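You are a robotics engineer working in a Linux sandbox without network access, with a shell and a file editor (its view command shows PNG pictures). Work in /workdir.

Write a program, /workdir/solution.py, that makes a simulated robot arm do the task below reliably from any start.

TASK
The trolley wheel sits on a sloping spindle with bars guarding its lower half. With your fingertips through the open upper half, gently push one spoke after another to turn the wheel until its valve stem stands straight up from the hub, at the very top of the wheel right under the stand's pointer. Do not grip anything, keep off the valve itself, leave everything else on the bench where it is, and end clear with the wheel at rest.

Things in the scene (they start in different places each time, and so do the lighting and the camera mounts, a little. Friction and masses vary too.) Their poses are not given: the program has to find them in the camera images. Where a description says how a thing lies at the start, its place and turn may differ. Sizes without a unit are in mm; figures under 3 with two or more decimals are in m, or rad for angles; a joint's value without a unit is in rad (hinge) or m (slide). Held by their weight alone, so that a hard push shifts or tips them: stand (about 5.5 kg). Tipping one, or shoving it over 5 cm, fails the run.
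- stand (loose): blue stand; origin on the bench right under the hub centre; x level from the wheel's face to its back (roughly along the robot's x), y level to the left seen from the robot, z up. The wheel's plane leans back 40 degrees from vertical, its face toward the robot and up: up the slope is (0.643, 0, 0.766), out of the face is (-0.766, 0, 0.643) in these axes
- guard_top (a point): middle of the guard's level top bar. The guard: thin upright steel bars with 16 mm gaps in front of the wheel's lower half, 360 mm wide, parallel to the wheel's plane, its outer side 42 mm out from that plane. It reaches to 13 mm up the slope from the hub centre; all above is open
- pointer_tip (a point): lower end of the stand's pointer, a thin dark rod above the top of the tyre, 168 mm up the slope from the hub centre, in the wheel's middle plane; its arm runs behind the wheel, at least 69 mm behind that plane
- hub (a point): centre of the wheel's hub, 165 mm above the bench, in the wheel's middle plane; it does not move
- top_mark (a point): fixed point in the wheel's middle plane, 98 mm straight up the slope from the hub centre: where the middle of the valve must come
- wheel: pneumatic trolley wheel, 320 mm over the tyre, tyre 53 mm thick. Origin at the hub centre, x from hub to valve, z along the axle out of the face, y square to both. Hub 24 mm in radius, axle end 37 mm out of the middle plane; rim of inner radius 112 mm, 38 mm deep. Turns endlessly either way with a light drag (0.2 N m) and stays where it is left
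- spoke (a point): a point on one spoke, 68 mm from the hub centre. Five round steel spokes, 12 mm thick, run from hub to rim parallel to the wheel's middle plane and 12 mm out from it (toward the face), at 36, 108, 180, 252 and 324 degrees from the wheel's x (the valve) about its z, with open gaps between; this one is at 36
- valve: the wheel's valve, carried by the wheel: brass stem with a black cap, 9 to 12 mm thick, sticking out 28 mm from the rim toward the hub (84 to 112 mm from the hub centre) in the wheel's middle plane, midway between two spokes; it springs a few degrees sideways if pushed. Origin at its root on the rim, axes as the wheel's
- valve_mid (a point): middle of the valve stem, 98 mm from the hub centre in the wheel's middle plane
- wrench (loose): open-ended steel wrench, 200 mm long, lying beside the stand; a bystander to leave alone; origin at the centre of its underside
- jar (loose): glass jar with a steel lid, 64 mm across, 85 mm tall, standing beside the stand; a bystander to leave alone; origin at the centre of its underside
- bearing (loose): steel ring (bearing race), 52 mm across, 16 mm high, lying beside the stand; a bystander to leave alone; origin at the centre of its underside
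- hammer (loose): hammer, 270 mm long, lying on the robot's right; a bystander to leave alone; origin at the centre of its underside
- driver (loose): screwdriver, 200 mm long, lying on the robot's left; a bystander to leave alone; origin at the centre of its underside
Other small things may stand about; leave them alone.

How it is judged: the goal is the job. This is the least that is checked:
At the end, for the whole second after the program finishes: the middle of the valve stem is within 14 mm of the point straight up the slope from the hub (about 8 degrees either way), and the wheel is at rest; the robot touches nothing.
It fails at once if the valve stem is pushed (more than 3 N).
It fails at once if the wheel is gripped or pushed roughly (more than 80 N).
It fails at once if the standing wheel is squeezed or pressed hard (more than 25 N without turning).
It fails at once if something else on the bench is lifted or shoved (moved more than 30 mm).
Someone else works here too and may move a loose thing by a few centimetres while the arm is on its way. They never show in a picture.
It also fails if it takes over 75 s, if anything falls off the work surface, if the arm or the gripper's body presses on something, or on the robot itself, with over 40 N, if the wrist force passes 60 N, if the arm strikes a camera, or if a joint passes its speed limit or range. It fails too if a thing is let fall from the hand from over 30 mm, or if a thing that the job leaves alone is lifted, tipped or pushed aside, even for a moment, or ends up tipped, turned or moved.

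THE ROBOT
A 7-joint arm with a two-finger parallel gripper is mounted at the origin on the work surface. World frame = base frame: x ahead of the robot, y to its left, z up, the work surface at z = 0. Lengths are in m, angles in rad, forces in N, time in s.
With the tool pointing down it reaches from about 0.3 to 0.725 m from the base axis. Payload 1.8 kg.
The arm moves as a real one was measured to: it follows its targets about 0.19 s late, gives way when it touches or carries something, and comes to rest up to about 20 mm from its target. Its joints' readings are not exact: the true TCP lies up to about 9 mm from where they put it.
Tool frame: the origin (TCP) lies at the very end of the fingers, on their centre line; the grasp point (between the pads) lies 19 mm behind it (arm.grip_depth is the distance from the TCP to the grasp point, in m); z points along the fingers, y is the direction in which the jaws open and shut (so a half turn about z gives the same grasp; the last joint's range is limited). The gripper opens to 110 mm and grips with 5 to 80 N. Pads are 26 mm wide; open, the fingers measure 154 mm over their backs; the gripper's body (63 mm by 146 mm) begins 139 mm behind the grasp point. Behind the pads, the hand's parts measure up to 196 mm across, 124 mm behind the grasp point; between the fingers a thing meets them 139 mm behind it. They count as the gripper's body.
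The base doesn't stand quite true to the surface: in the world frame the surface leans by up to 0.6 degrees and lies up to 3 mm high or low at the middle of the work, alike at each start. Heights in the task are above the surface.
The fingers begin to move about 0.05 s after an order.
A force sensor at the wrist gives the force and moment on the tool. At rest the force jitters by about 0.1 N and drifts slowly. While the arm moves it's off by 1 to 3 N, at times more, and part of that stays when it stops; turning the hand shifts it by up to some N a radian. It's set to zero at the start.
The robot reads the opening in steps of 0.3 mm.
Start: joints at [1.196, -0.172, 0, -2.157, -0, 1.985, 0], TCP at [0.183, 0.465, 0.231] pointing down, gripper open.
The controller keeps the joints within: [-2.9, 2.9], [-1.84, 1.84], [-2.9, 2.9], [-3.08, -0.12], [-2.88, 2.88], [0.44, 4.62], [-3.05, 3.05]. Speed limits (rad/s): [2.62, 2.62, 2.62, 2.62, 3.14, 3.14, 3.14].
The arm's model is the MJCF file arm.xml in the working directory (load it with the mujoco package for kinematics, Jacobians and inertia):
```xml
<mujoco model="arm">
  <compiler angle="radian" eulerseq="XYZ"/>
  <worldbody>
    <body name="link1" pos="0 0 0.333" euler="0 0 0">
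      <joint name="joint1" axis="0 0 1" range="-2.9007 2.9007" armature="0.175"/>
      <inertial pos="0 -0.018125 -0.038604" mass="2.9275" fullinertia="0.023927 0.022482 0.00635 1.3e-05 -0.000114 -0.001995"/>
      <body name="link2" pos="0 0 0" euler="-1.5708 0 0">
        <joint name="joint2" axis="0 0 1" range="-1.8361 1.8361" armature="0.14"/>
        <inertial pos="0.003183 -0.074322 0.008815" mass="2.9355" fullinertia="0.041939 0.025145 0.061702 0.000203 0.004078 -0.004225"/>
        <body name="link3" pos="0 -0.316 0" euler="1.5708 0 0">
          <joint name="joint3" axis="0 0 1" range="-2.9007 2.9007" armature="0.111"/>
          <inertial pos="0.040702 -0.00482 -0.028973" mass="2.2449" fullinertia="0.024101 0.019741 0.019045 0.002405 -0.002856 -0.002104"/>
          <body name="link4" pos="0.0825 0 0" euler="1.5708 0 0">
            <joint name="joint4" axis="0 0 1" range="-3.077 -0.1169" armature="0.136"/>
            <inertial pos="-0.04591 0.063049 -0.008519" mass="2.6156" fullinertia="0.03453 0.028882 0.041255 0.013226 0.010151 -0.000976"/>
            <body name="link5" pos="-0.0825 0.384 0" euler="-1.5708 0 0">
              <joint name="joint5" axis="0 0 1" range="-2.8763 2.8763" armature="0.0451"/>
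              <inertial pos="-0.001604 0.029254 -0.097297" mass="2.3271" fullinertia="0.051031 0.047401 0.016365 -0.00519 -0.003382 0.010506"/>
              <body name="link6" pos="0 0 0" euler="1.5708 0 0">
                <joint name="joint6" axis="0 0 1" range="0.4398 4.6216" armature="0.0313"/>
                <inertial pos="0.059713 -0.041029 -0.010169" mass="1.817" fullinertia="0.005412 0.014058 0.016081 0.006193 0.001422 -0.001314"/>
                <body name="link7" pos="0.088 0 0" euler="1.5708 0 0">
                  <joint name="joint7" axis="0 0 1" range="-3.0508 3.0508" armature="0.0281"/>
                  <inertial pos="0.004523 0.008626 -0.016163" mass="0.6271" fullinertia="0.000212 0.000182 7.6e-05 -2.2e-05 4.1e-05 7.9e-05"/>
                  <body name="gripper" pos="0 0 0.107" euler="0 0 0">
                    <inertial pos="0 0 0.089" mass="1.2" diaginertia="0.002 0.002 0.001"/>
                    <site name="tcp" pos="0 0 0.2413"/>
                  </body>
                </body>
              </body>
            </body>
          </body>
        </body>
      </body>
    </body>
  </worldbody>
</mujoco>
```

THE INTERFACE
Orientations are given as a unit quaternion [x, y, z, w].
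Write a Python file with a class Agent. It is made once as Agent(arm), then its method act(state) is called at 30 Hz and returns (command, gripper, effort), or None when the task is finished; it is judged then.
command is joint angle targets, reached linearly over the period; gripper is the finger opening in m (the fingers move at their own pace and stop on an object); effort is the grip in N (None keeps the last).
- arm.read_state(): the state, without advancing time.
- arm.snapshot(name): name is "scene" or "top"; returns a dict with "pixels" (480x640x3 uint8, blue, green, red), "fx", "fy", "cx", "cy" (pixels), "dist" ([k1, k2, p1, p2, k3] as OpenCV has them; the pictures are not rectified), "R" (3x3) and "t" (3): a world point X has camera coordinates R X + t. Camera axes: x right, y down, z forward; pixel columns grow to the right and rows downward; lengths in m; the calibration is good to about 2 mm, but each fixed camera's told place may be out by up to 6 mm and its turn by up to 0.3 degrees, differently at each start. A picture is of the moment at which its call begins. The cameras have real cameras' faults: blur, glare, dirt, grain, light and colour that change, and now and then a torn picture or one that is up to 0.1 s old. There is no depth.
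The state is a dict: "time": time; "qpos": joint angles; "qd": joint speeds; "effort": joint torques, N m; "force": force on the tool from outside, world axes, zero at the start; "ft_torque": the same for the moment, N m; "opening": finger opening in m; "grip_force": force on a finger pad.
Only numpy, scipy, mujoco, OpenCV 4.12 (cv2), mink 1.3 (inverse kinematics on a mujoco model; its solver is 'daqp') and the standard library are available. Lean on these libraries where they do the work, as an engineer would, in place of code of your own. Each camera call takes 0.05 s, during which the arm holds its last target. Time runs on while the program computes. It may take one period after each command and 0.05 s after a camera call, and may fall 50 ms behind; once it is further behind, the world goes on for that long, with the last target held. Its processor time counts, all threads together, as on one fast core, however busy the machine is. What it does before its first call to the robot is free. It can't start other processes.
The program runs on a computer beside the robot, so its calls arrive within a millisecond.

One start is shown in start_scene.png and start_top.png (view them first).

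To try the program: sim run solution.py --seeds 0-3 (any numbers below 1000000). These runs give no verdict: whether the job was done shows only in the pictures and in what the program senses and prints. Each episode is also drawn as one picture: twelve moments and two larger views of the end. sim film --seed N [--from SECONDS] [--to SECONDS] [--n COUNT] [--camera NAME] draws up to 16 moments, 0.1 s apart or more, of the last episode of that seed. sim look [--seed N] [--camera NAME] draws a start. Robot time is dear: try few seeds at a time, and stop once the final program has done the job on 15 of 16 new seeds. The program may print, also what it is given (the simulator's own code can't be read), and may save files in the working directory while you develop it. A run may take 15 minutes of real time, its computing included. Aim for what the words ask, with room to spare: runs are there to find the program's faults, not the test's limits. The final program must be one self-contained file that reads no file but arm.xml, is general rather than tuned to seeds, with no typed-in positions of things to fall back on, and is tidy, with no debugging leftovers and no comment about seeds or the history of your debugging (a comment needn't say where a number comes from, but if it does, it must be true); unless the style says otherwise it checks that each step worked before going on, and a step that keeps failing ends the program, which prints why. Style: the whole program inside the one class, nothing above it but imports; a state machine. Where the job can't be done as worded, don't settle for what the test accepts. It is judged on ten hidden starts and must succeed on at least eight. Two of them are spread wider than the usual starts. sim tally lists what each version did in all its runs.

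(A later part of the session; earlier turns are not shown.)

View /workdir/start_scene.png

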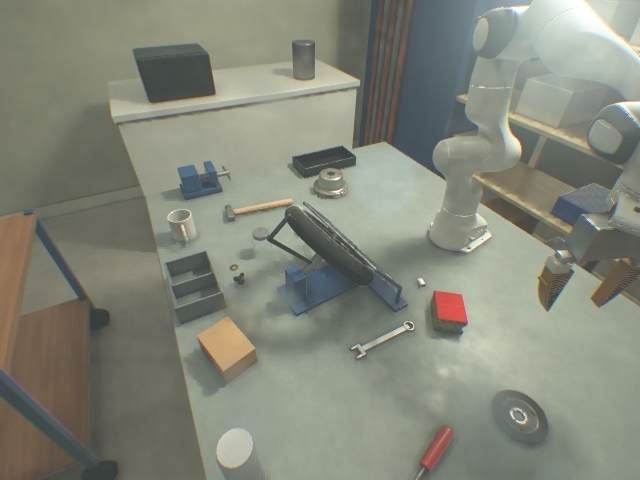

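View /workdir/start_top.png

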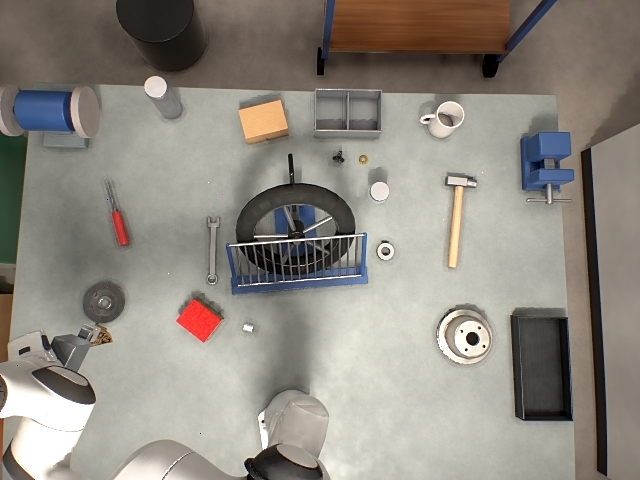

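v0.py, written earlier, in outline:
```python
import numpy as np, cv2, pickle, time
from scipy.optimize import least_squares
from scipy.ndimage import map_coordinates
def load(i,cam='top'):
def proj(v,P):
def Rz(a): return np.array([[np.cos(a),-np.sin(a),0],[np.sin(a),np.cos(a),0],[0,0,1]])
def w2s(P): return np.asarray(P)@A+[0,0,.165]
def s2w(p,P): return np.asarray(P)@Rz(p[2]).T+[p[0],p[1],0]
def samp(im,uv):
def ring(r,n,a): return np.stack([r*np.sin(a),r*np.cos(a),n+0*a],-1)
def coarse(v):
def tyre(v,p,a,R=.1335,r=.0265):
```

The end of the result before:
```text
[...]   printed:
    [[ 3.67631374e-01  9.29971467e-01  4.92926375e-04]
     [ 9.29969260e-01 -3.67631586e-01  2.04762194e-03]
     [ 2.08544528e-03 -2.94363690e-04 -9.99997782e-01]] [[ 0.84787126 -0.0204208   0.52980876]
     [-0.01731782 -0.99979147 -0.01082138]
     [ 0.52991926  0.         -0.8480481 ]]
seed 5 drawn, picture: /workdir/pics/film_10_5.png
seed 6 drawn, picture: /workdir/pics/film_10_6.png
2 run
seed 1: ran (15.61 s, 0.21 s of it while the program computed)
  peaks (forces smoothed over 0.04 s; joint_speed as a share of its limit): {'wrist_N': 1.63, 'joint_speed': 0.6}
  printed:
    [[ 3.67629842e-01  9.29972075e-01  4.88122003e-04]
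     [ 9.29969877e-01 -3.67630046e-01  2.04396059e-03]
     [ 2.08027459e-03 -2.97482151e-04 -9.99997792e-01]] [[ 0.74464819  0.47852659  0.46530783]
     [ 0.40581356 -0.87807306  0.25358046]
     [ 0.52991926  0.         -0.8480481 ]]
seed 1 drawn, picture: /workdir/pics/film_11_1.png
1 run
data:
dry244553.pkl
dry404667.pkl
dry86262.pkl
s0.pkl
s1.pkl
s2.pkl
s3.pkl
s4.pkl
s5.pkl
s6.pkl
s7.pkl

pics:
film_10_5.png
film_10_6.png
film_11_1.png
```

```bash
cd /workdir; cat > t1.py <<'E'
from v0 import *
import glob,mujoco
np.set_printoptions(precision=3,suppress=True,linewidth=170)
m=mujoco.MjModel.from_xml_path('arm.xml');dd=mujoco.MjData(m)
rows=[]
for f in sorted(glob.glob('data/dry*')):
    d=pickle.load(open(f,'rb'));L=d['log']
    if '2445' in f or '4046' in f:
      for l in L[::10]: print('%.2f'%l['time'],(l['pm']-l['pc'])*1e3,(l['pc']-l['pd'])*1e3,(l['qpos']-l['cmd'])*1e3,l['force'].round(1),l['opening'])
    print(L[-100]['qpos'])
    for cam in('top','scene'):
        r=[]
        for sh in d['shots'][1:]:
            dd.qpos[:]=sh['st']['qpos'];mujoco.mj_kinematics(m,dd);v=sh[cam][0];u=proj(v,dd.site_xpos[0])
            im=np.mean([s['pixels'] for s in sh[cam]],0).astype('f4')
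            c=cv2.resize(cv2.getRectSubPix(im,(120,100),tuple(u)),None,fx=3,fy=3,interpolation=cv2.INTER_CUBIC);cv2.circle(c,(180,150),2,(0,0,255),-1);r.append(c)
        rows.append(np.hstack(r))
cv2.imwrite('z.png',np.vstack(rows).clip(0,255).astype('u1'))
E
python t1.py
```

View /workdir/z.png

View /workdir/pics/film_10_6.png

```text
0.00 [-0.043  0.167 -0.356] [ 0.043 -0.167 -0.303] [ 106.887    1.842 -100.88     0.125  -19.122    0.637   15.137] [0. 0. 0.] 0.110489
0.84 [  4.149   3.892 -44.804] [ 0.035 -0.166 -0.266] [ 249.535   45.705 -217.485  -92.896  -66.899  129.042   57.715] [ 0.1  0.4 -2. ] 0.011894
1.18 [  9.063   2.901 -27.145] [ 0.017 -0.204 -0.336] [ 68.637  15.275 -57.098 -66.858 -29.274  85.889  22.542] [0.2 0.3 1.8] 0.000313
1.51 [-3.515 25.468  2.141] [ 0.05  -0.123 -0.297] [ 38.205  80.67    7.565  74.258 -37.996  -2.576  23.404] [-0.5  0.1  0.4] 0.000313
1.84 [-19.95   49.429   1.309] [ 0.125  0.004 -0.222] [ 27.411 185.981  64.121 182.046 -37.292 -69.949  19.463] [ 0.3  0.6 -0.5] 0.000313
2.17 [-26.998  61.837   4.748] [ 0.218  0.085 -0.145] [ 47.421 199.527  68.173 200.738  -7.69  -95.406  -5.975] [0.8 0.2 0. ] 0.000313
2.51 [-32.399  67.615   4.998] [ 0.301  0.101 -0.078] [  79.886  157.179   55.293  163.605   35.986 -106.101  -34.885] [ 0.5 -0.6  0.1] 0.000313
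2.84 [-30.013  61.297   3.896] [ 0.336  0.068 -0.034] [  96.738   81.521   41.611  107.77    38.476 -116.157  -43.48 ] [ 0.4 -1.5 -0.3] 0.000313
3.17 [-23.463  47.389   2.78 ] [ 0.315  0.025 -0.01 ] [  79.161   13.516   27.249   56.056   29.737 -108.686  -48.289] [ 1.4 -2.4  1.1] 0.000313
3.51 [-15.089  25.75    4.036] [0.283 0.001 0.002] [ 40.342 -21.504  11.033  20.017  23.048 -74.415 -45.525] [-0.3 -0.3 -0. ] 0.000313
3.84 [-1.593  4.17   1.802] [ 0.278 -0.002  0.003] [  2.613   4.797  -1.582  15.745  20.424 -23.732 -31.939] [ 0.2 -1.1 -0.4] 0.000313
4.17 [-0.694  3.33   0.815] [ 0.278 -0.002  0.003] [  1.059   8.745  -1.803  15.746  20.184 -20.204 -26.749] [-0.  -0.4  0.2] 0.000313
4.51 [-0.691  3.329  0.816] [ 0.278 -0.002  0.003] [  1.084   8.747  -1.826  15.743  20.152 -20.189 -26.394] [-0.1 -0.3  0.2] 0.000313
5.14 [-4.664  3.289  6.082] [ 0.269 -0.002  0.005] [  1.422  -8.655  -2.051  19.189  20.308 -40.914 -26.453] [ 0.1 -0.3  0.3] 0.000313
5.47 [-13.589   3.109  22.602] [ 0.226 -0.004  0.016] [  3.104 -64.069  -3.119  20.576  21.388 -86.926 -26.889] [ 0.2 -0.4 -0.2] 0.000313
5.81 [-2.724  3.132  4.197] [ 0.214 -0.004  0.02 ] [  3.592  -7.547  -3.38   11.794  21.95  -27.889 -27.25 ] [ 0.4 -0.8  0.3] 0.000313
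6.14 [-0.477  3.161 -1.269] [ 0.214 -0.004  0.02 ] [  3.56    9.194  -3.35   11.797  21.993 -16.114 -27.271] [ 0.5 -0.   0.1] 0.000313
6.47 [-0.451  3.162 -1.243] [ 0.214 -0.004  0.02 ] [  3.555   9.193  -3.341  11.795  21.996 -16.006 -27.277] [ 0.3 -0.1  0.1] 0.000313
7.11 [0.592 6.651 0.049] [ 0.217 -0.002  0.021] [  4.734  12.251   4.184  17.276  22.319 -18.419 -19.062] [ 0.3 -0.1  0. ] 0.000313
7.44 [ 8.049 23.815  8.334] [0.235 0.013 0.028] [ 13.066  32.224  42.576  51.999  19.415 -34.067  42.129] [0.1 0.  0.8] 0.000313
7.78 [ 8.434 11.644  2.706] [0.245 0.021 0.033] [  8.784  41.43   20.3    46.355  16.262 -24.971  28.539] [ 0.4 -0.2  0. ] 0.000313
8.11 [ 5.043  2.697 -0.857] [0.245 0.021 0.033] [  3.947  34.015   1.009  32.995  15.209 -19.347   5.862] [0.4 0.2 0. ] 0.000313
8.44 [ 5.053  2.71  -0.189] [0.245 0.021 0.033] [  4.037  32.346   0.911  32.734  15.08  -19.344   5.625] [ 0.2 -0.1  0. ] 0.000313
9.07 [ 2.958 -0.092 -2.74 ] [0.24  0.02  0.031] [  2.352  27.653  -5.725  23.433  14.275 -14.898  -1.664] [ 0.3 -0.1  0.1] 0.000313
9.41 [-2.089 -7.843 -8.479] [0.229 0.014 0.026] [ -2.929  14.42  -22.025  -0.452  12.475  -2.948 -26.465] [ 0.1 -0.3 -0.5] 0.000313
9.74 [ -2.317 -14.741  -6.581] [0.218 0.005 0.022] [-10.473   2.492 -29.498 -11.502  11.115   8.317 -55.634] [ 0.8 -0.8 -0.1] 0.000313
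10.07 [  0.709 -17.123  -0.7  ] [ 0.214 -0.007  0.02 ] [-12.202  -2.373 -32.466  -8.105  10.731  12.09  -61.964] [-0.  -0.5  0.1] 0.000313
10.41 [  4.02  -15.725   3.713] [ 0.219 -0.018  0.024] [-11.998   2.435 -30.22    4.652  10.444   6.021 -59.686] [-0.1  0.   0. ] 0.000313
10.74 [  8.393 -11.401   8.572] [ 0.23  -0.025  0.03 ] [-11.624  15.137 -22.977  27.079   9.43   -5.915 -51.016] [0.4 0.3 0.2] 0.000313
11.07 [ 7.831 -6.698  6.058] [ 0.239 -0.029  0.034] [-10.156  24.506 -13.882  34.848   8.292 -16.014 -39.436] [0.7 0.3 0.2] 0.000313
11.41 [ 4.815 -3.142  0.905] [ 0.241 -0.029  0.035] [ -7.88   26.434  -5.68   29.383   8.256 -18.068 -28.938] [ 0.3  0.1 -0.2] 0.000313
11.74 [ 4.567 -2.975  0.5  ] [ 0.241 -0.029  0.035] [ -7.782  26.427  -5.199  28.757   8.332 -18.066 -28.064] [ 0.2 -0.1 -0.1] 0.000313
12.38 [ 7.5   -1.631 -0.983] [ 0.25  -0.027  0.033] [ -9.145  40.044  -1.655  33.606   7.54   -9.283 -24.782] [ 0.1 -0.2 -0. ] 0.000313
12.71 [ 42.514  13.717 -15.736] [ 0.371 -0.004  0.023] [-17.055 194.866  37.18   75.522   2.607 113.205  17.248] [ 0.6  0.5 -0.9] 0.000313
13.04 [ 47.549  13.728 -14.791] [0.526 0.009 0.061] [ -5.18  227.185  38.07   73.961   7.745 135.719  40.207] [-0.1 -0.4 -0.1] 0.000313
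13.38 [16.404  6.051  4.244] [0.566 0.008 0.084] [ 4.675 78.441  6.857 41.222  7.703 33.543 17.841] [-1.  -0.2  0.5] 0.000313
13.71 [7.95  4.638 5.158] [0.566 0.008 0.084] [ 5.423 28.734  2.621 17.893  6.772 18.613 12.807] [-0.  -0.3 -0.4] 0.000313
[ 0.01  -0.673  0.041 -2.702  0.015  2.595  0.017]
0.00 [-0.043  0.167 -0.356] [ 0.043 -0.167 -0.303] [ 106.887    1.842 -100.879    0.125  -19.122    0.637   15.137] [0. 0. 0.] 0.110489
0.80 [  4.15    3.889 -44.806] [ 0.035 -0.166 -0.266] [ 249.533   45.703 -217.489  -92.902  -66.896  129.043   57.712] [-0.9  0.  -0.9] 0.011894
1.13 [  9.062   2.9   -27.144] [ 0.017 -0.204 -0.336] [ 68.637  15.272 -57.096 -66.857 -29.274  85.882  22.542] [1.  0.7 1.4] 0.000313
1.47 [-0.699 30.421  2.185] [ 0.06  -0.102 -0.29 ] [ 34.607 100.474  13.281  91.368 -44.599  -1.382  28.03 ] [-0.6  0.9  0.3] 0.000313
1.80 [-12.884  61.929   1.219] [ 0.161  0.051 -0.204] [ 17.455 231.019  77.284 214.374 -40.751 -55.887  26.162] [ 0.2  1.6 -0.1] 0.000313
2.13 [-19.506  75.982   6.213] [ 0.297  0.152 -0.112] [ 47.376 261.337  82.493 234.303   3.272 -73.765   9.942] [-0.2  1.3  0.1] 0.000313
2.47 [-24.636  81.854   7.205] [ 0.444  0.169 -0.019] [109.495 223.049  75.201 186.092  50.118 -76.081  19.222] [-0.2  0.4  0.9] 0.000313
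2.80 [-23.196  74.55    5.874] [0.526 0.099 0.041] [ 148.054  116.221   70.959  115.247   45.434 -100.439   38.181] [-0.3 -1.6  0.5] 0.000313
3.13 [-18.226  58.063   4.485] [0.505 0.024 0.05 ] [ 114.752    4.578   57.055   49.889   25.828 -111.671   27.743] [-0.6  1.1  1.2] 0.000313
3.47 [-12.113  33.054   5.29 ] [ 0.456 -0.006  0.046] [ 52.531 -41.366  29.818  11.24   12.264 -79.826  11.871] [ 0.2 -0.8  1. ] 0.000313
3.80 [-1.83   5.698  1.297] [ 0.448 -0.009  0.045] [  8.547  -1.476   1.901   8.672   7.492 -20.193   7.991] [ 0.2 -0.8  0.2] 0.000313
4.13 [-1.003  4.185 -0.388] [ 0.448 -0.009  0.045] [  6.498   5.247   1.141   8.679   6.676 -15.575   8.612] [ 0.1 -0.1  0. ] 0.000313
4.47 [-0.999  4.186 -0.387] [ 0.448 -0.01   0.045] [  6.574   5.24    1.079   8.676   6.591 -15.558   8.679] [ 0.2 -0.2  0. ] 0.000313
5.10 [-4.971  4.254  4.881] [ 0.439 -0.007  0.043] [  4.414 -10.749   2.278  15.292   6.227 -38.132   8.772] [ 0.2 -0.2 -0.1] 0.000313
5.43 [-13.502   2.045  22.917] [0.396 0.007 0.035] [ -6.503 -62.171   7.876  30.052   2.42  -93.172  10.574] [ 0.5 -0.4  0.6] 0.000313
5.77 [-3.714 -1.805  4.462] [0.383 0.011 0.034] [ -9.766  -7.659   9.197  12.839  -0.118 -29.541  11.181] [-0.5 -0.3  0.4] 0.000313
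6.10 [-1.585 -2.665 -0.564] [0.383 0.011 0.034] [ -9.587  10.333   9.019  12.82   -0.365 -17.648  10.758] [ 0.2 -0.2  0.2] 0.000313
6.43 [-1.571 -2.67  -0.55 ] [0.383 0.011 0.034] [ -9.566  10.33    8.998  12.818  -0.399 -17.588  10.782] [ 0.2 -0.1  0.3] 0.000313
7.07 [-0.419  0.787  0.741] [0.384 0.011 0.035] [ -6.271  10.967  17.379  15.317   1.778 -19.156  19.631] [ 0.2 -0.1  0.3] 0.000313
7.40 [ 6.507 20.029  9.107] [0.394 0.016 0.044] [ 20.034  10.682  51.838  29.799  14.977 -31.022  62.37 ] [0.6 0.4 1. ] 0.000313
7.73 [ 4.253 12.51   7.29 ] [0.397 0.018 0.05 ] [ 17.099   6.028  23.251  24.753  17.303 -29.345  35.28 ] [ 0.3 -1.1  0.4] 0.000313
8.07 [0.954 3.661 3.615] [0.397 0.018 0.05 ] [  6.794   7.844   2.872  20.348  14.352 -24.796   9.165] [ 0.  -0.4  0.3] 0.000313
8.40 [0.989 3.643 3.649] [0.397 0.018 0.05 ] [  6.967   7.811   2.696  20.349  14.098 -24.651   8.827] [ 0.1 -0.3  0.5] 0.000313
9.03 [-1.127  0.882  1.188] [0.392 0.018 0.048] [  2.668   5.069  -5.271  14.066  11.647 -21.542  -0.03 ] [ 0.  -0.3  0.5] 0.000313
9.37 [-5.966 -7.338 -4.649] [0.382 0.018 0.043] [-10.14    0.19  -23.521  -0.51    5.484 -12.337 -29.05 ] [ 0.5 -0.9  0.1] 0.000313
9.70 [ -7.121 -14.716  -6.728] [0.377 0.015 0.037] [-20.033   1.885 -31.143  -5.268  -1.725  -3.855 -55.429] [ 0.1 -0.6 -0. ] 0.000313
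10.03 [ -2.592 -18.63   -3.401] [0.385 0.009 0.034] [-18.39   16.077 -34.256   8.454  -8.125  -0.111 -56.748] [ 0.3 -0.4  0.4] 0.000313
10.37 [  4.518 -20.177   2.016] [0.408 0.002 0.034] [-15.368  42.157 -31.087  35.072 -12.933  -1.991 -50.571] [-0.5 -0.3 -0. ] 0.000313
10.70 [  9.134 -17.765   5.108] [ 0.439 -0.003  0.036] [-11.803  62.241 -23.256  54.427 -15.887  -6.755 -39.36 ] [ 0.6 -1.1  0.4] 0.000313
11.03 [  7.126 -13.117   3.467] [ 0.463 -0.006  0.038] [ -9.166  55.667 -14.846  47.797 -16.964 -10.55  -27.785] [-0.5 -0.3  1. ] 0.000313
11.37 [ 3.35  -9.149  0.423] [ 0.468 -0.006  0.038] [ -7.114  38.609  -8.114  31.399 -16.509 -11.269 -18.851] [-0.  -0.5  0. ] 0.000313
11.70 [ 2.726 -8.782  0.414] [ 0.468 -0.006  0.038] [ -7.076  34.169  -7.77   28.378 -16.342 -11.269 -18.053] [ 0.2 -0.5  0.4] 0.000313
12.33 [ 5.698 -7.527 -1.069] [ 0.481 -0.007  0.039] [ -4.345  48.292  -4.76   30.452 -15.026   0.897 -14.387] [ 0.2 -0.5  0.4] 0.000313
12.67 [ 39.979   8.873 -15.332] [ 0.624 -0.034  0.086] [ 37.518 195.328  30.86   41.304   1.802 144.099  37.653] [ 0.3 -0.3  0. ] 0.000313
13.00 [ 42.617  13.181 -16.577] [ 0.737 -0.088  0.193] [ 53.42  194.368  38.037  22.406  23.056 152.2    57.605] [-0.4 -1.3 -0. ] 0.000313
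13.33 [13.785  3.226 -0.579] [ 0.751 -0.107  0.227] [13.109 56.979 10.62  10.292 15.875 45.189 18.429] [-0.3 -1.7  0.1] 0.000313
13.67 [8.133 1.44  5.305] [ 0.751 -0.107  0.227] [ 3.708 24.043  6.785 10.273 14.546 24.669  9.836] [ 0.1 -0.8  0.3] 0.000313
[-0.103 -0.893 -0.173 -2.811 -0.039  2.465 -0.219]
[ 0.264 -0.422 -0.282 -2.459  0.27   2.517 -0.713]
```

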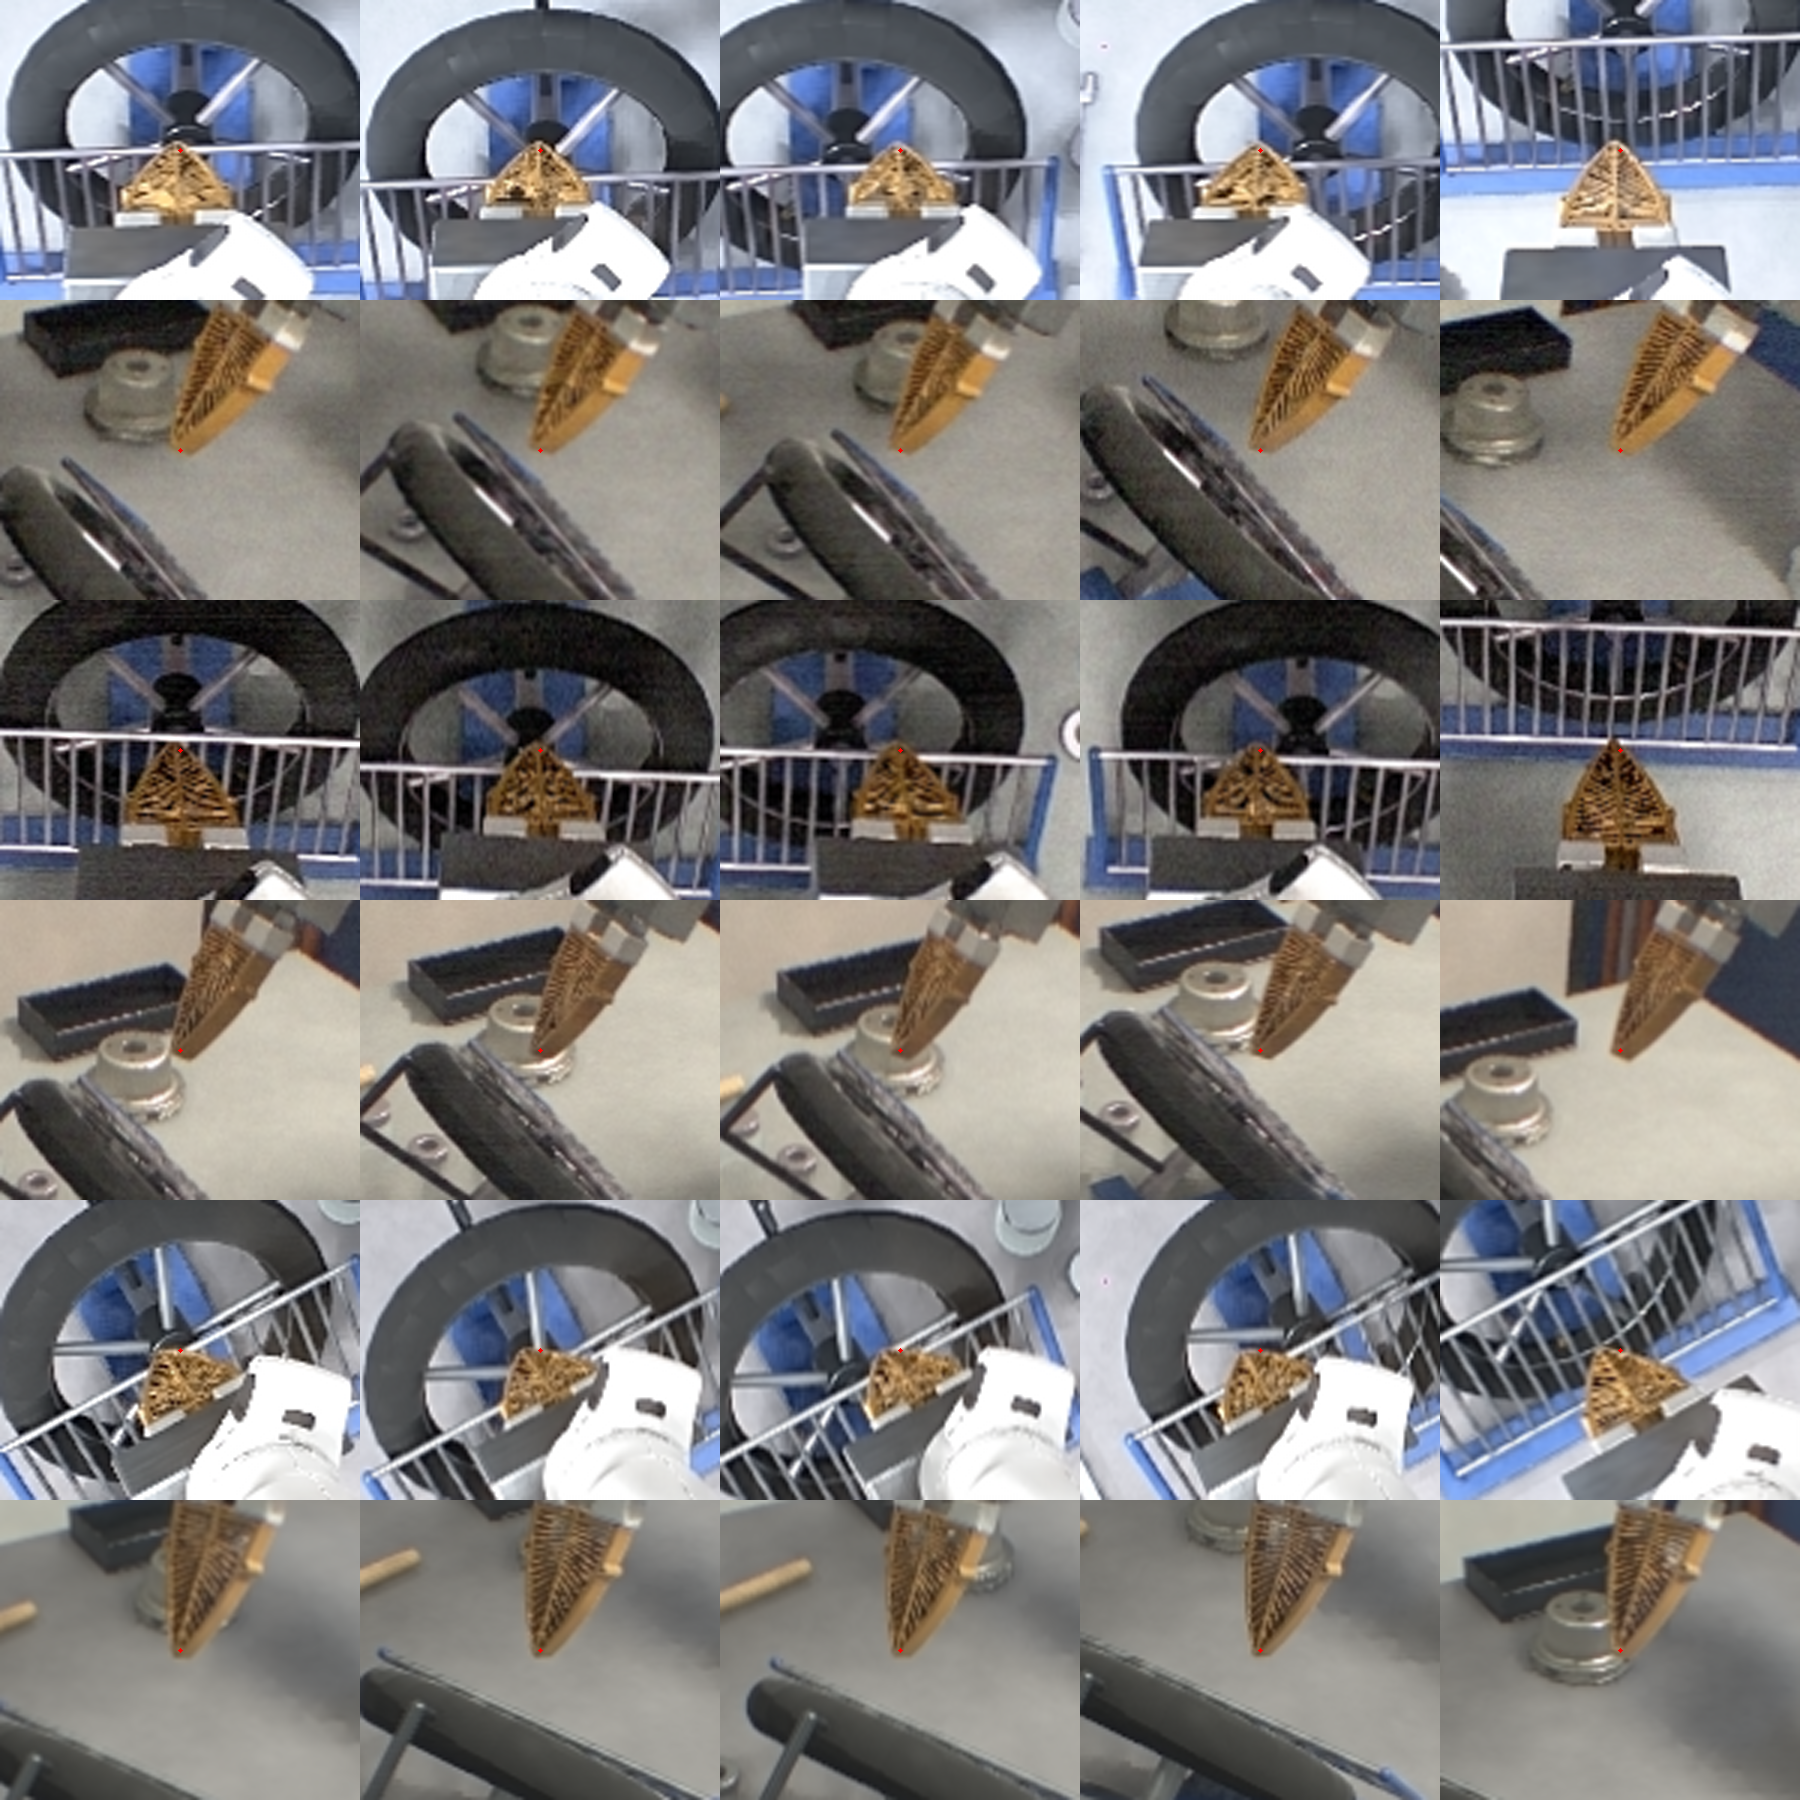

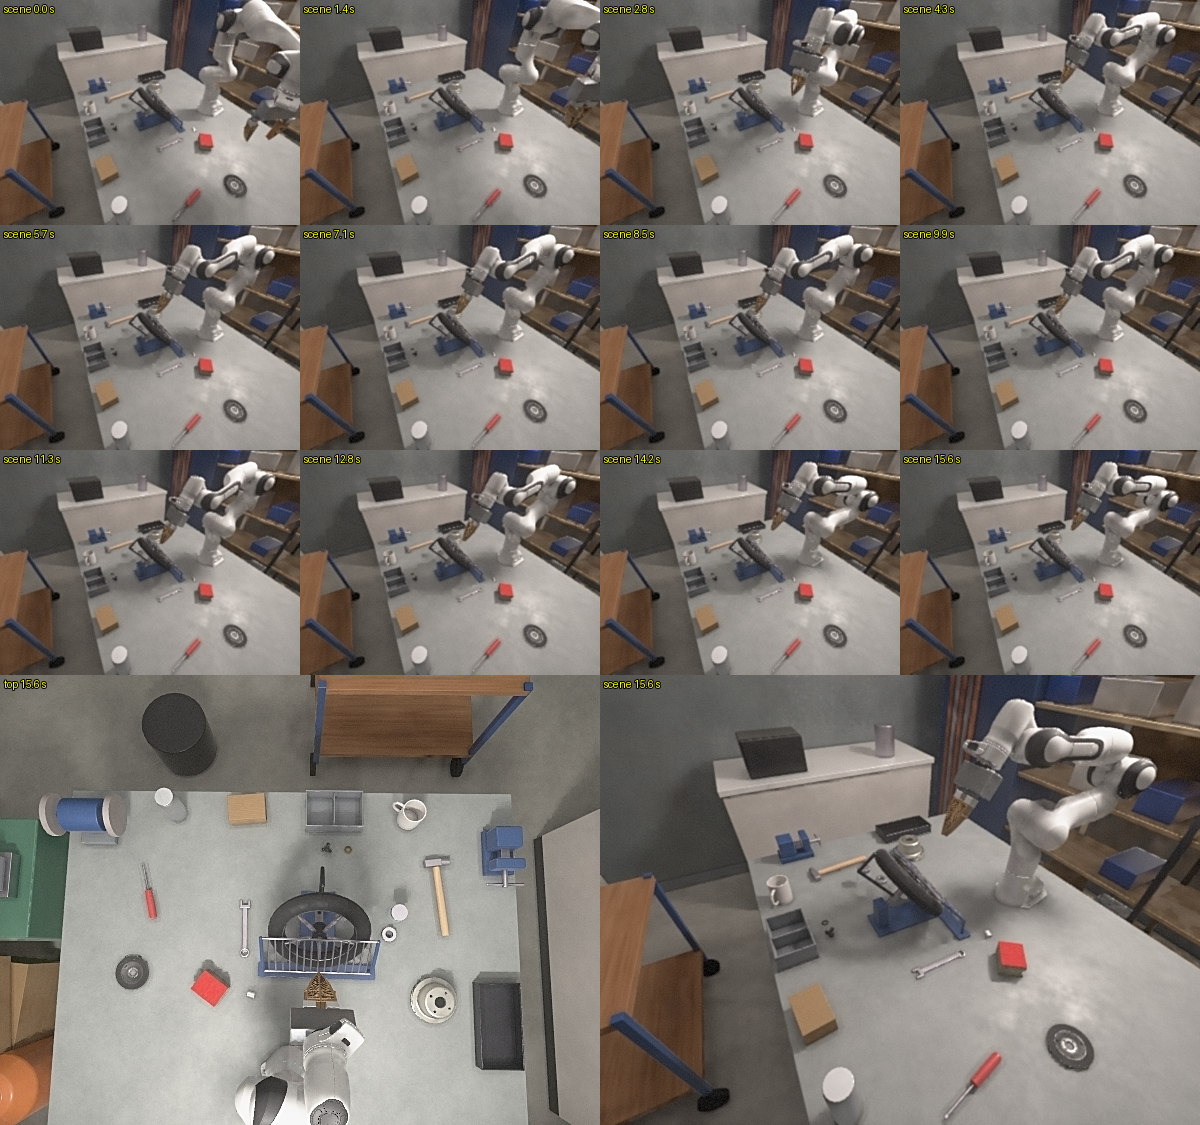

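```bash
cd /workdir; cat > t2.py <<'E'
from v0 import *
import glob,mujoco
m=mujoco.MjModel.from_xml_path('arm.xml');dd=mujoco.MjData(m)
rows=[]
for cam in('top','scene'):
    r=[]
    for f in sorted(glob.glob('data/dry*')):
        d=pickle.load(open(f,'rb'))
        sh=d['shots'][-1]
        dd.qpos[:]=sh['st']['qpos'];mujoco.mj_kinematics(m,dd);v=sh[cam][0];R=dd.site_xmat[0].reshape(3,3)
        im=np.mean([s['pixels'] for s in sh[cam]],0).astype('f4')
        Y,Z=np.meshgrid(np.arange(-.06,.06,.00025),np.arange(-.14,.03,.00025))
        c=samp(im,proj(v,np.stack([0*Y+.013,Y,Z],-1)@R.T+dd.site_xpos[0])); c[::40,::4]=255;c[::4,::40]=255;c[555:565,235:245]=(0,0,255)
        r.append(c)
    rows.append(np.hstack(r))
cv2.imwrite('z.png',np.vstack(rows).clip(0,255).astype('u1'))
PP=pickle.load(open('poses.pkl','rb'));o=[]
for i in range(8):
    v=load(i,'scene');p=fit(v,PP[i])[0];print((p-PP[i])*[1e3,1e3,57.3])
    L,U=np.meshgrid(np.arange(.25,-.25,-.001),np.arange(.25,-.25,-.001))
    c=samp(v['img'],proj(v,s2w(p,np.stack([U,L,0*L+.008],-1))));c[::50,::4]=255;c[::4,::50]=255;o.append(c)
cv2.imwrite('z2.png',np.vstack([np.hstack(o[:4]),np.hstack(o[4:])]).clip(0,255).astype('u1'))
E
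python t2.py
```

View /workdir/z.png

View /workdir/z2.png

```text
[-11.06932497  -5.45324389   0.78656292]
[-37.84637044  76.23581691   1.02464738]
[-5.88619868 16.56024441  0.77638813]
[-1.22868678  5.56879076  0.90527583]
[-2.91179472 -9.34639856  1.25035978]
[ 1.66664788 -8.71589402  0.72554268]
[5.33384842 2.22255229 0.83995757]
[-8.24555025  2.67466843  0.69666519]
```

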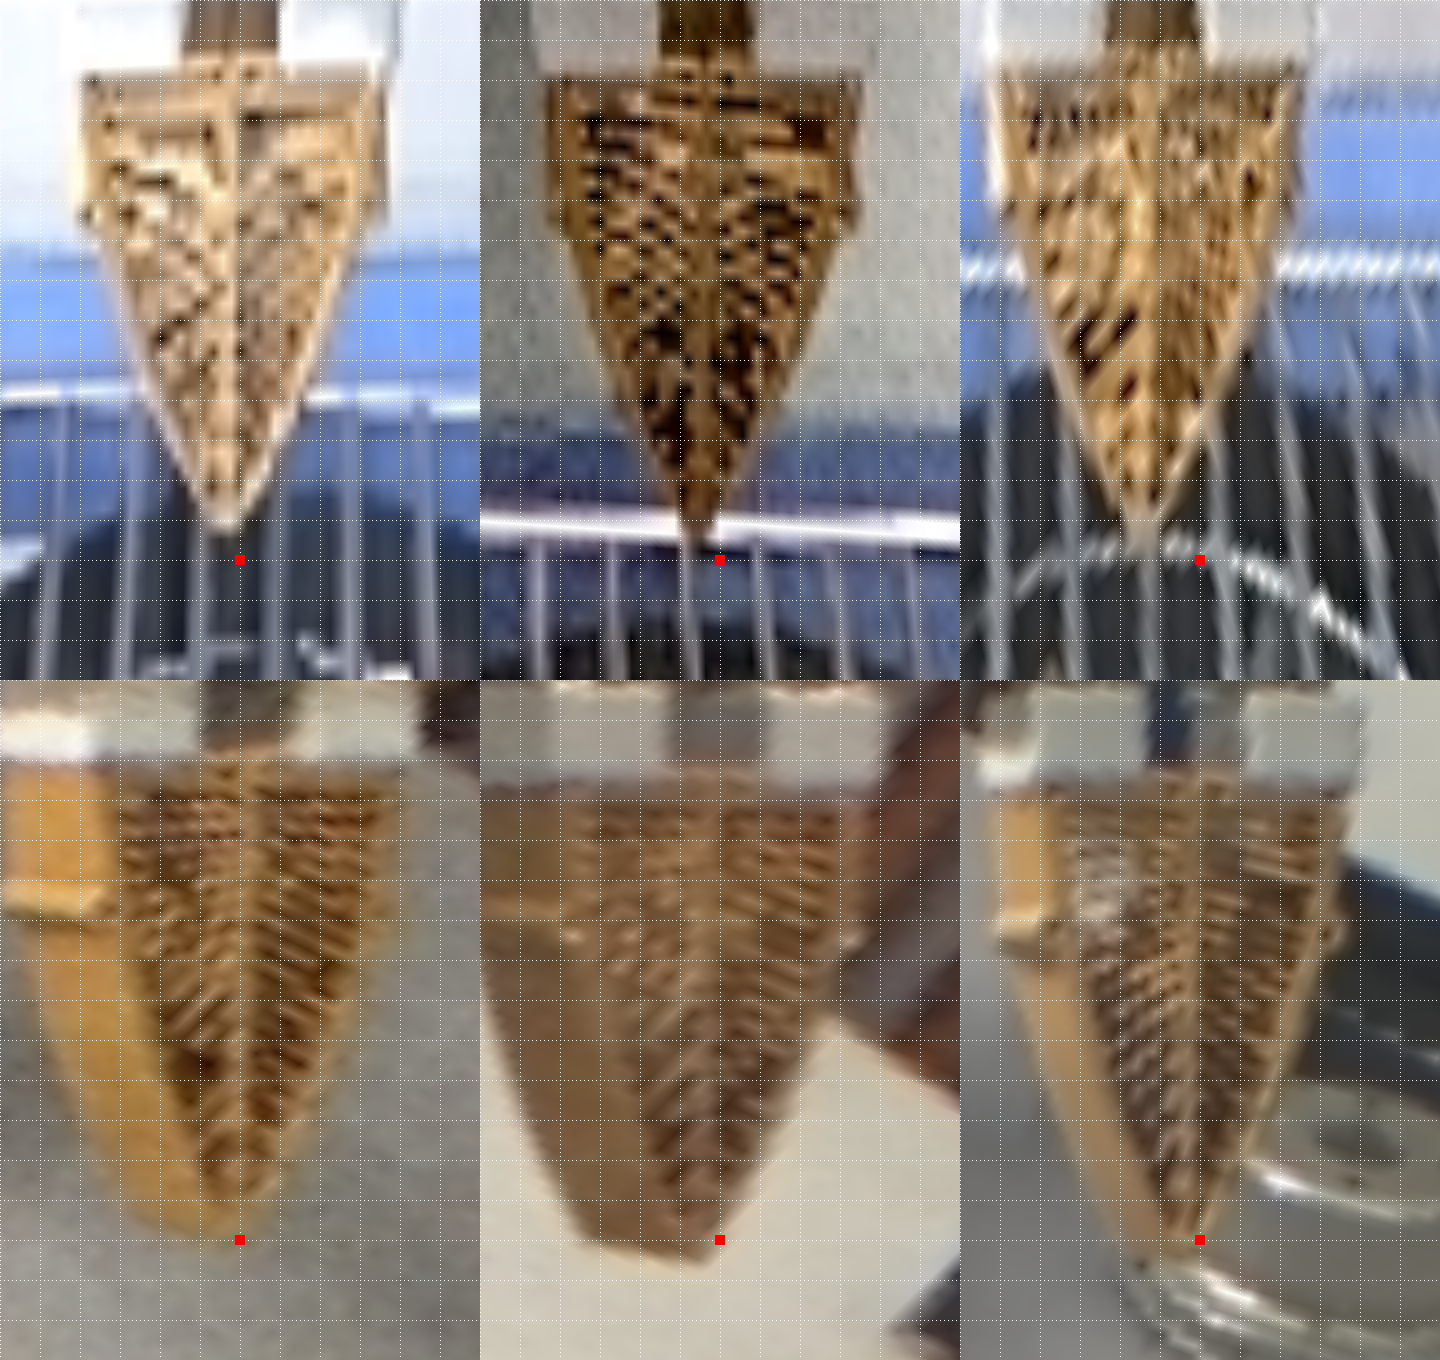

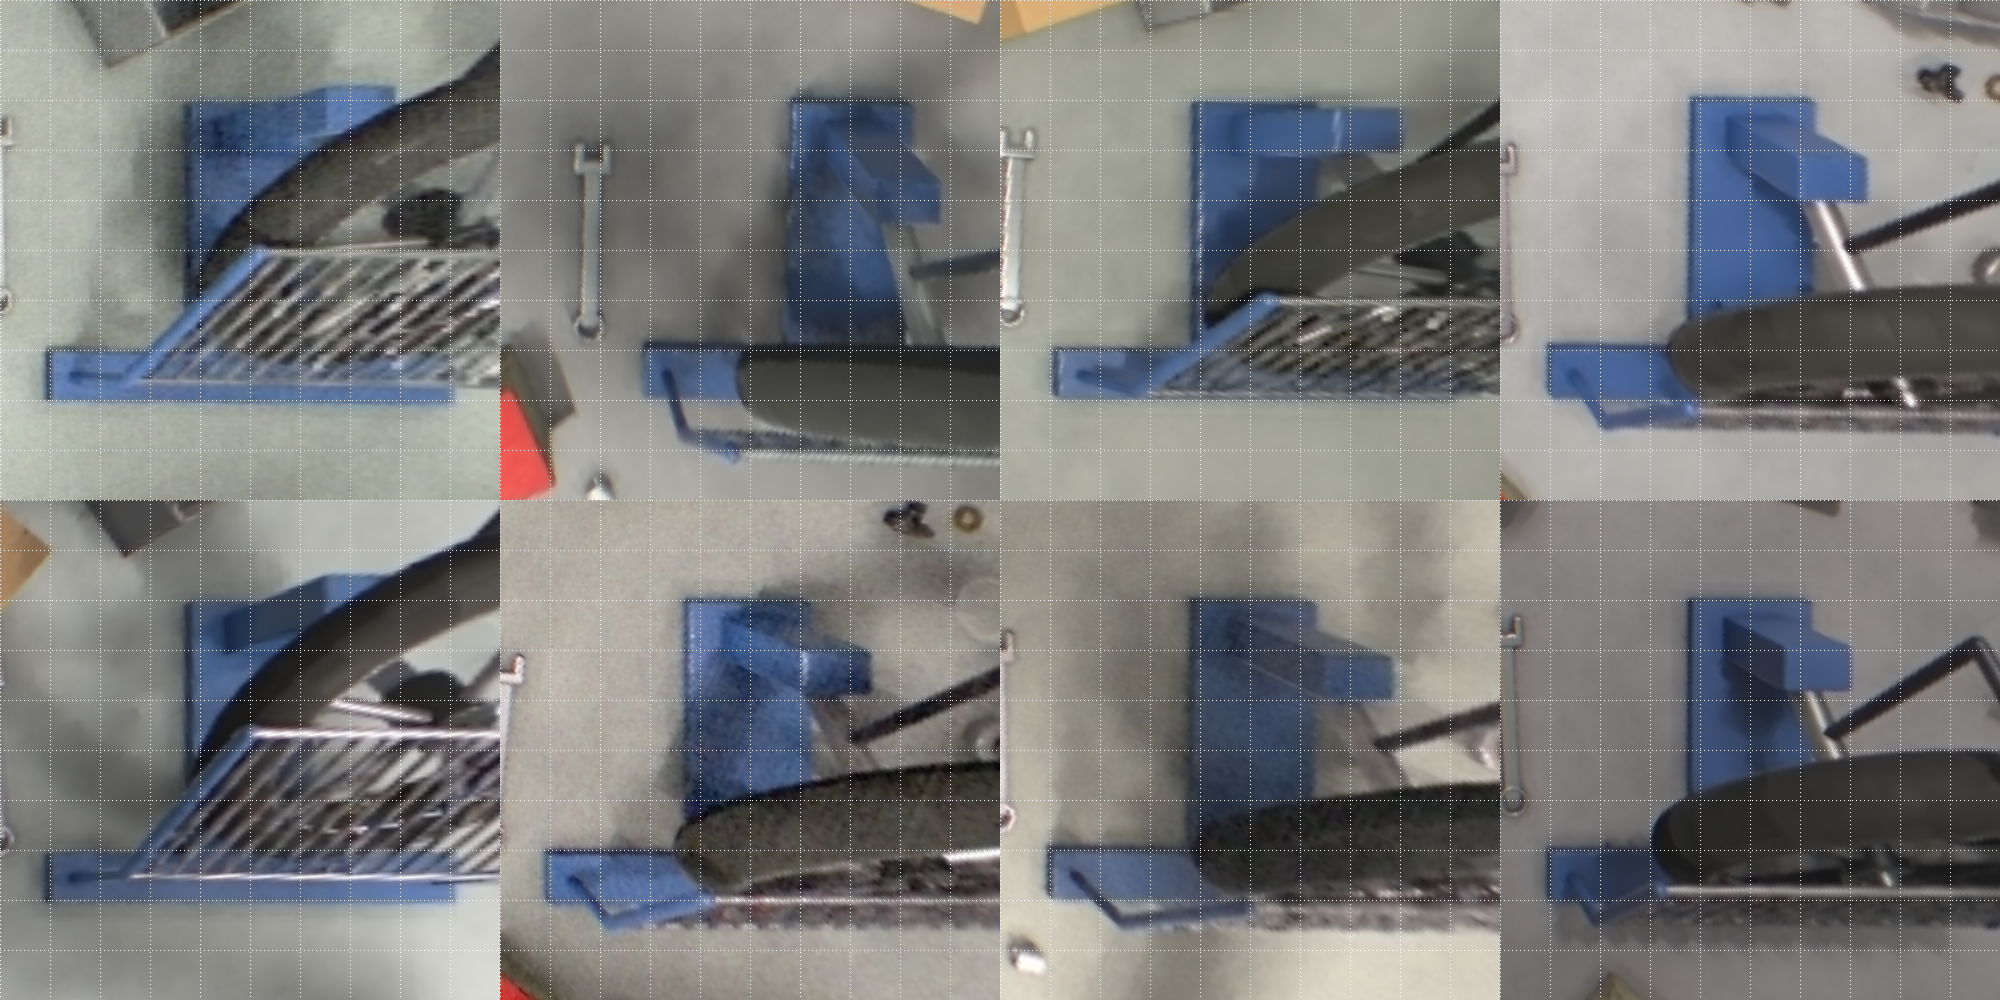

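```bash
cd /workdir; cat > t3.py <<'E'
from v0 import *
PP=pickle.load(open('poses.pkl','rb'));o=[]
for i in range(8):
    v=load(i);p=PP[i]
    L,U=np.meshgrid(np.arange(.125,-.125,-.000555),np.arange(.125,-.125,-.000555))
    uv=proj(v,s2w(p,w2s(np.stack([L,U,0*L],-1)))).astype('f4')
    c=cv2.remap(v['img'],uv,None,cv2.INTER_CUBIC).clip(0,255)
    w=np.median(v['img'][150:350,150:450].reshape(-1,3),0); c=c*w.mean()/w
    ch=((c[...,2]+c[...,1])/2-c[...,0])*6+60
    o.append(np.vstack([255*(c.clip(0,255)/255)**.7,np.dstack([ch]*3)]))
cv2.imwrite('z2.png',np.vstack([np.hstack(o[:4]),np.hstack(o[4:])]).clip(0,255).astype('u1'))
E
python t3.py
```

View /workdir/z2.png

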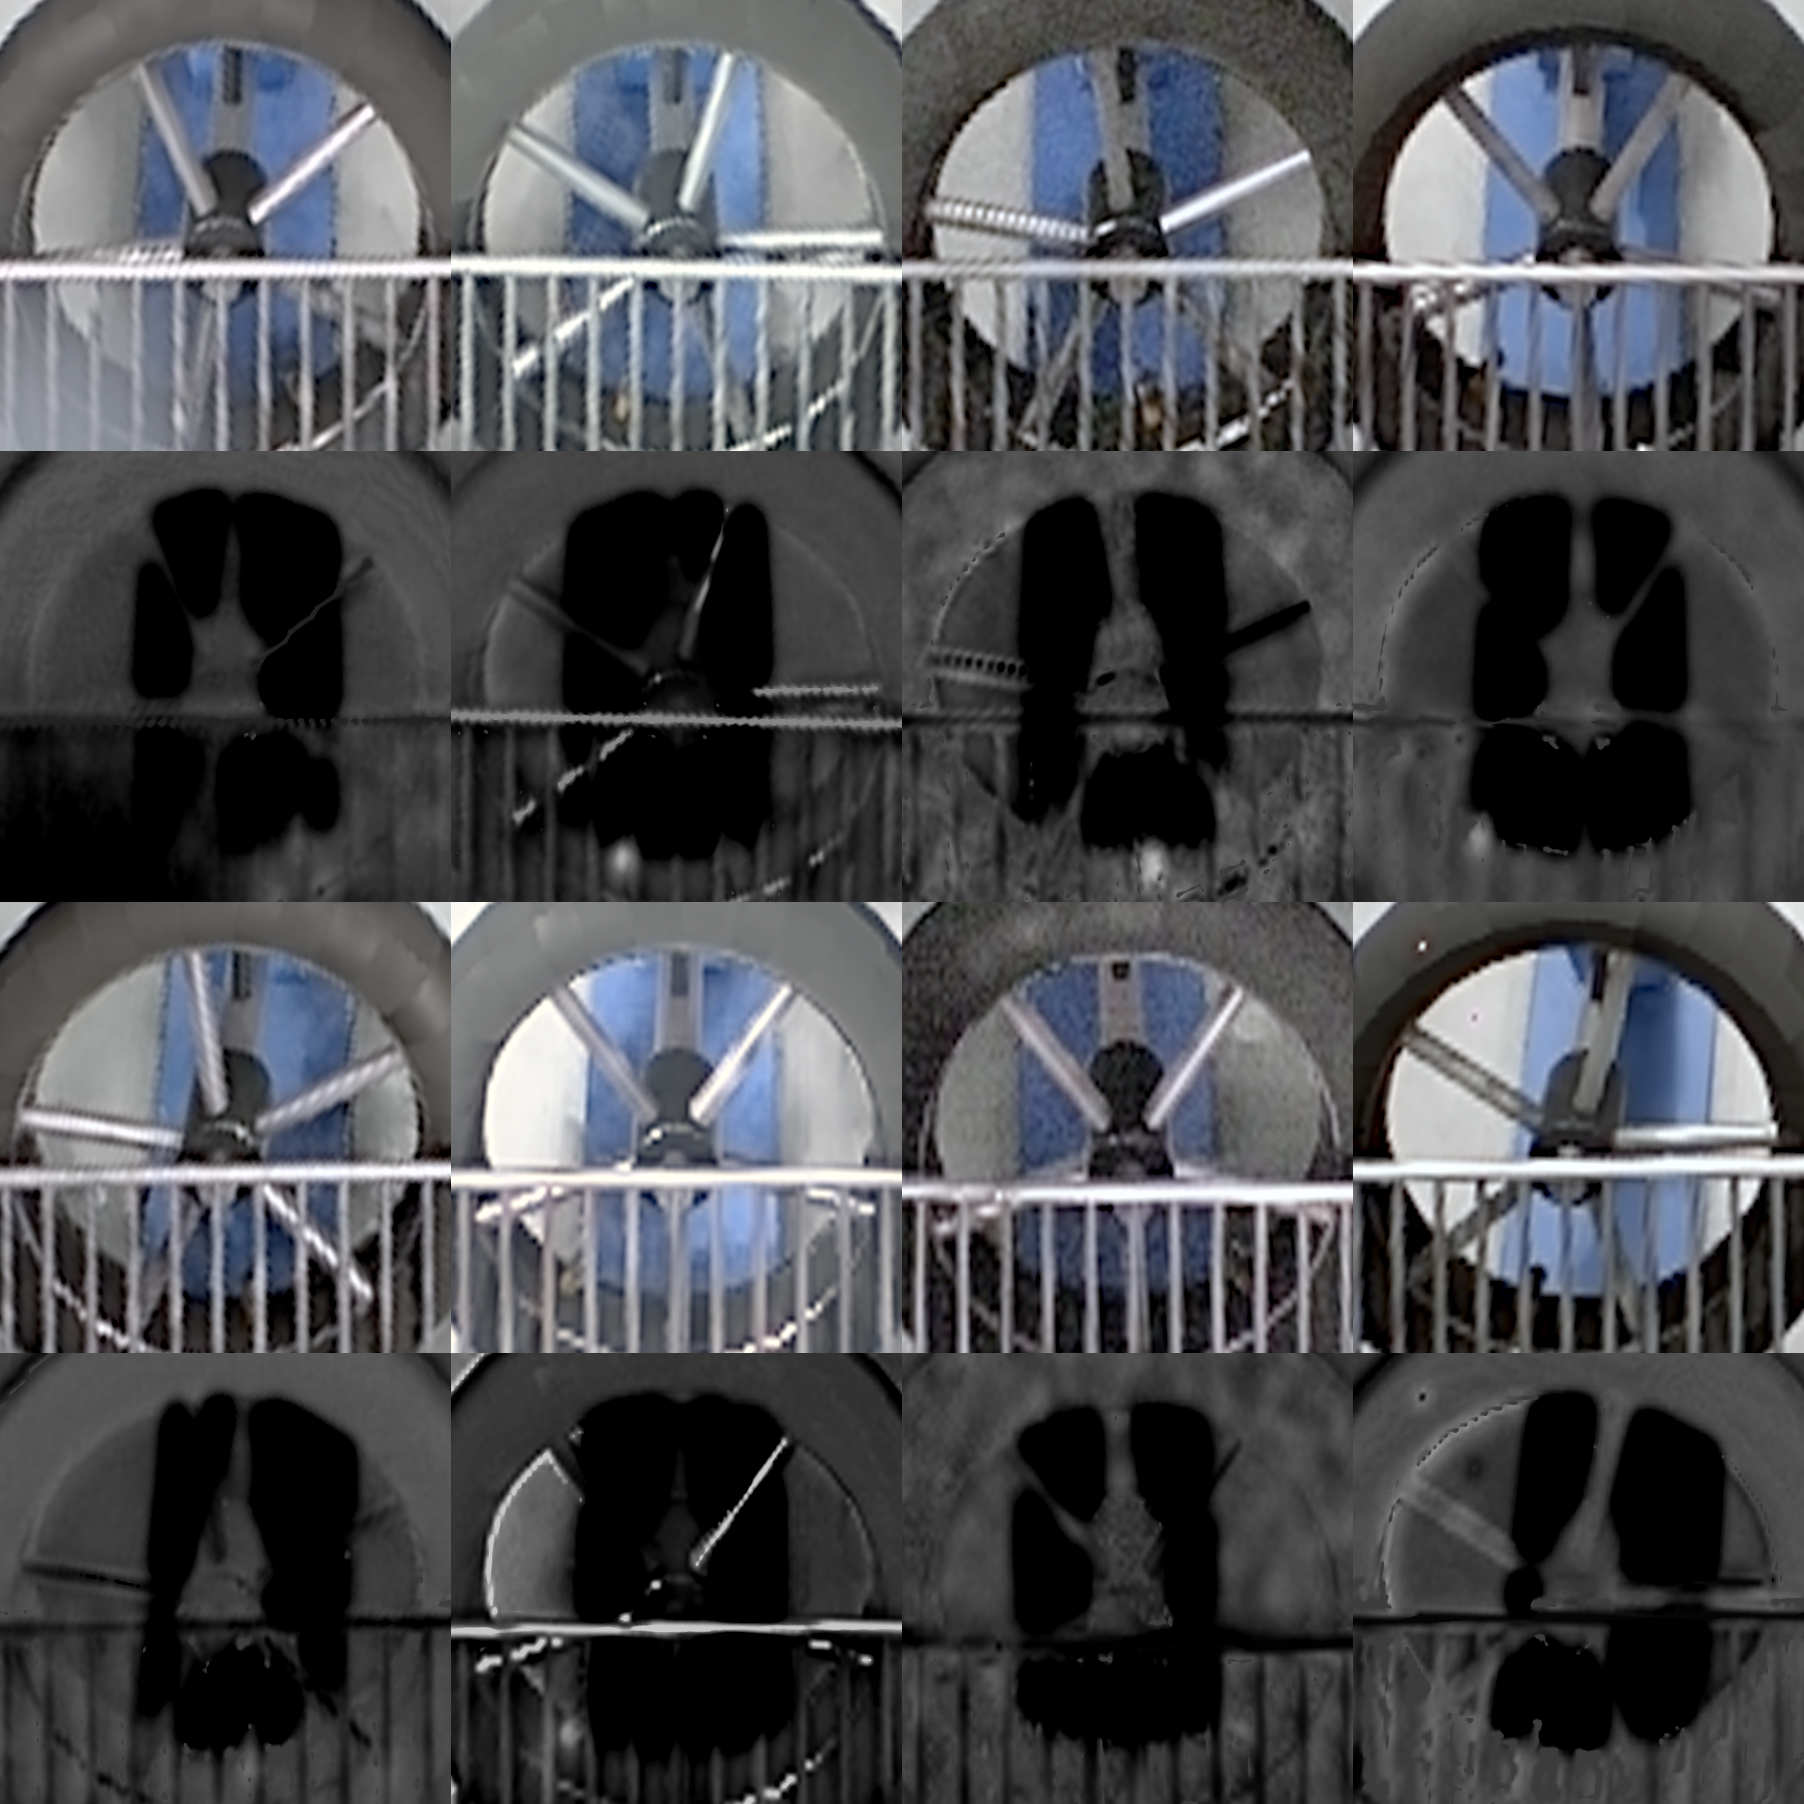

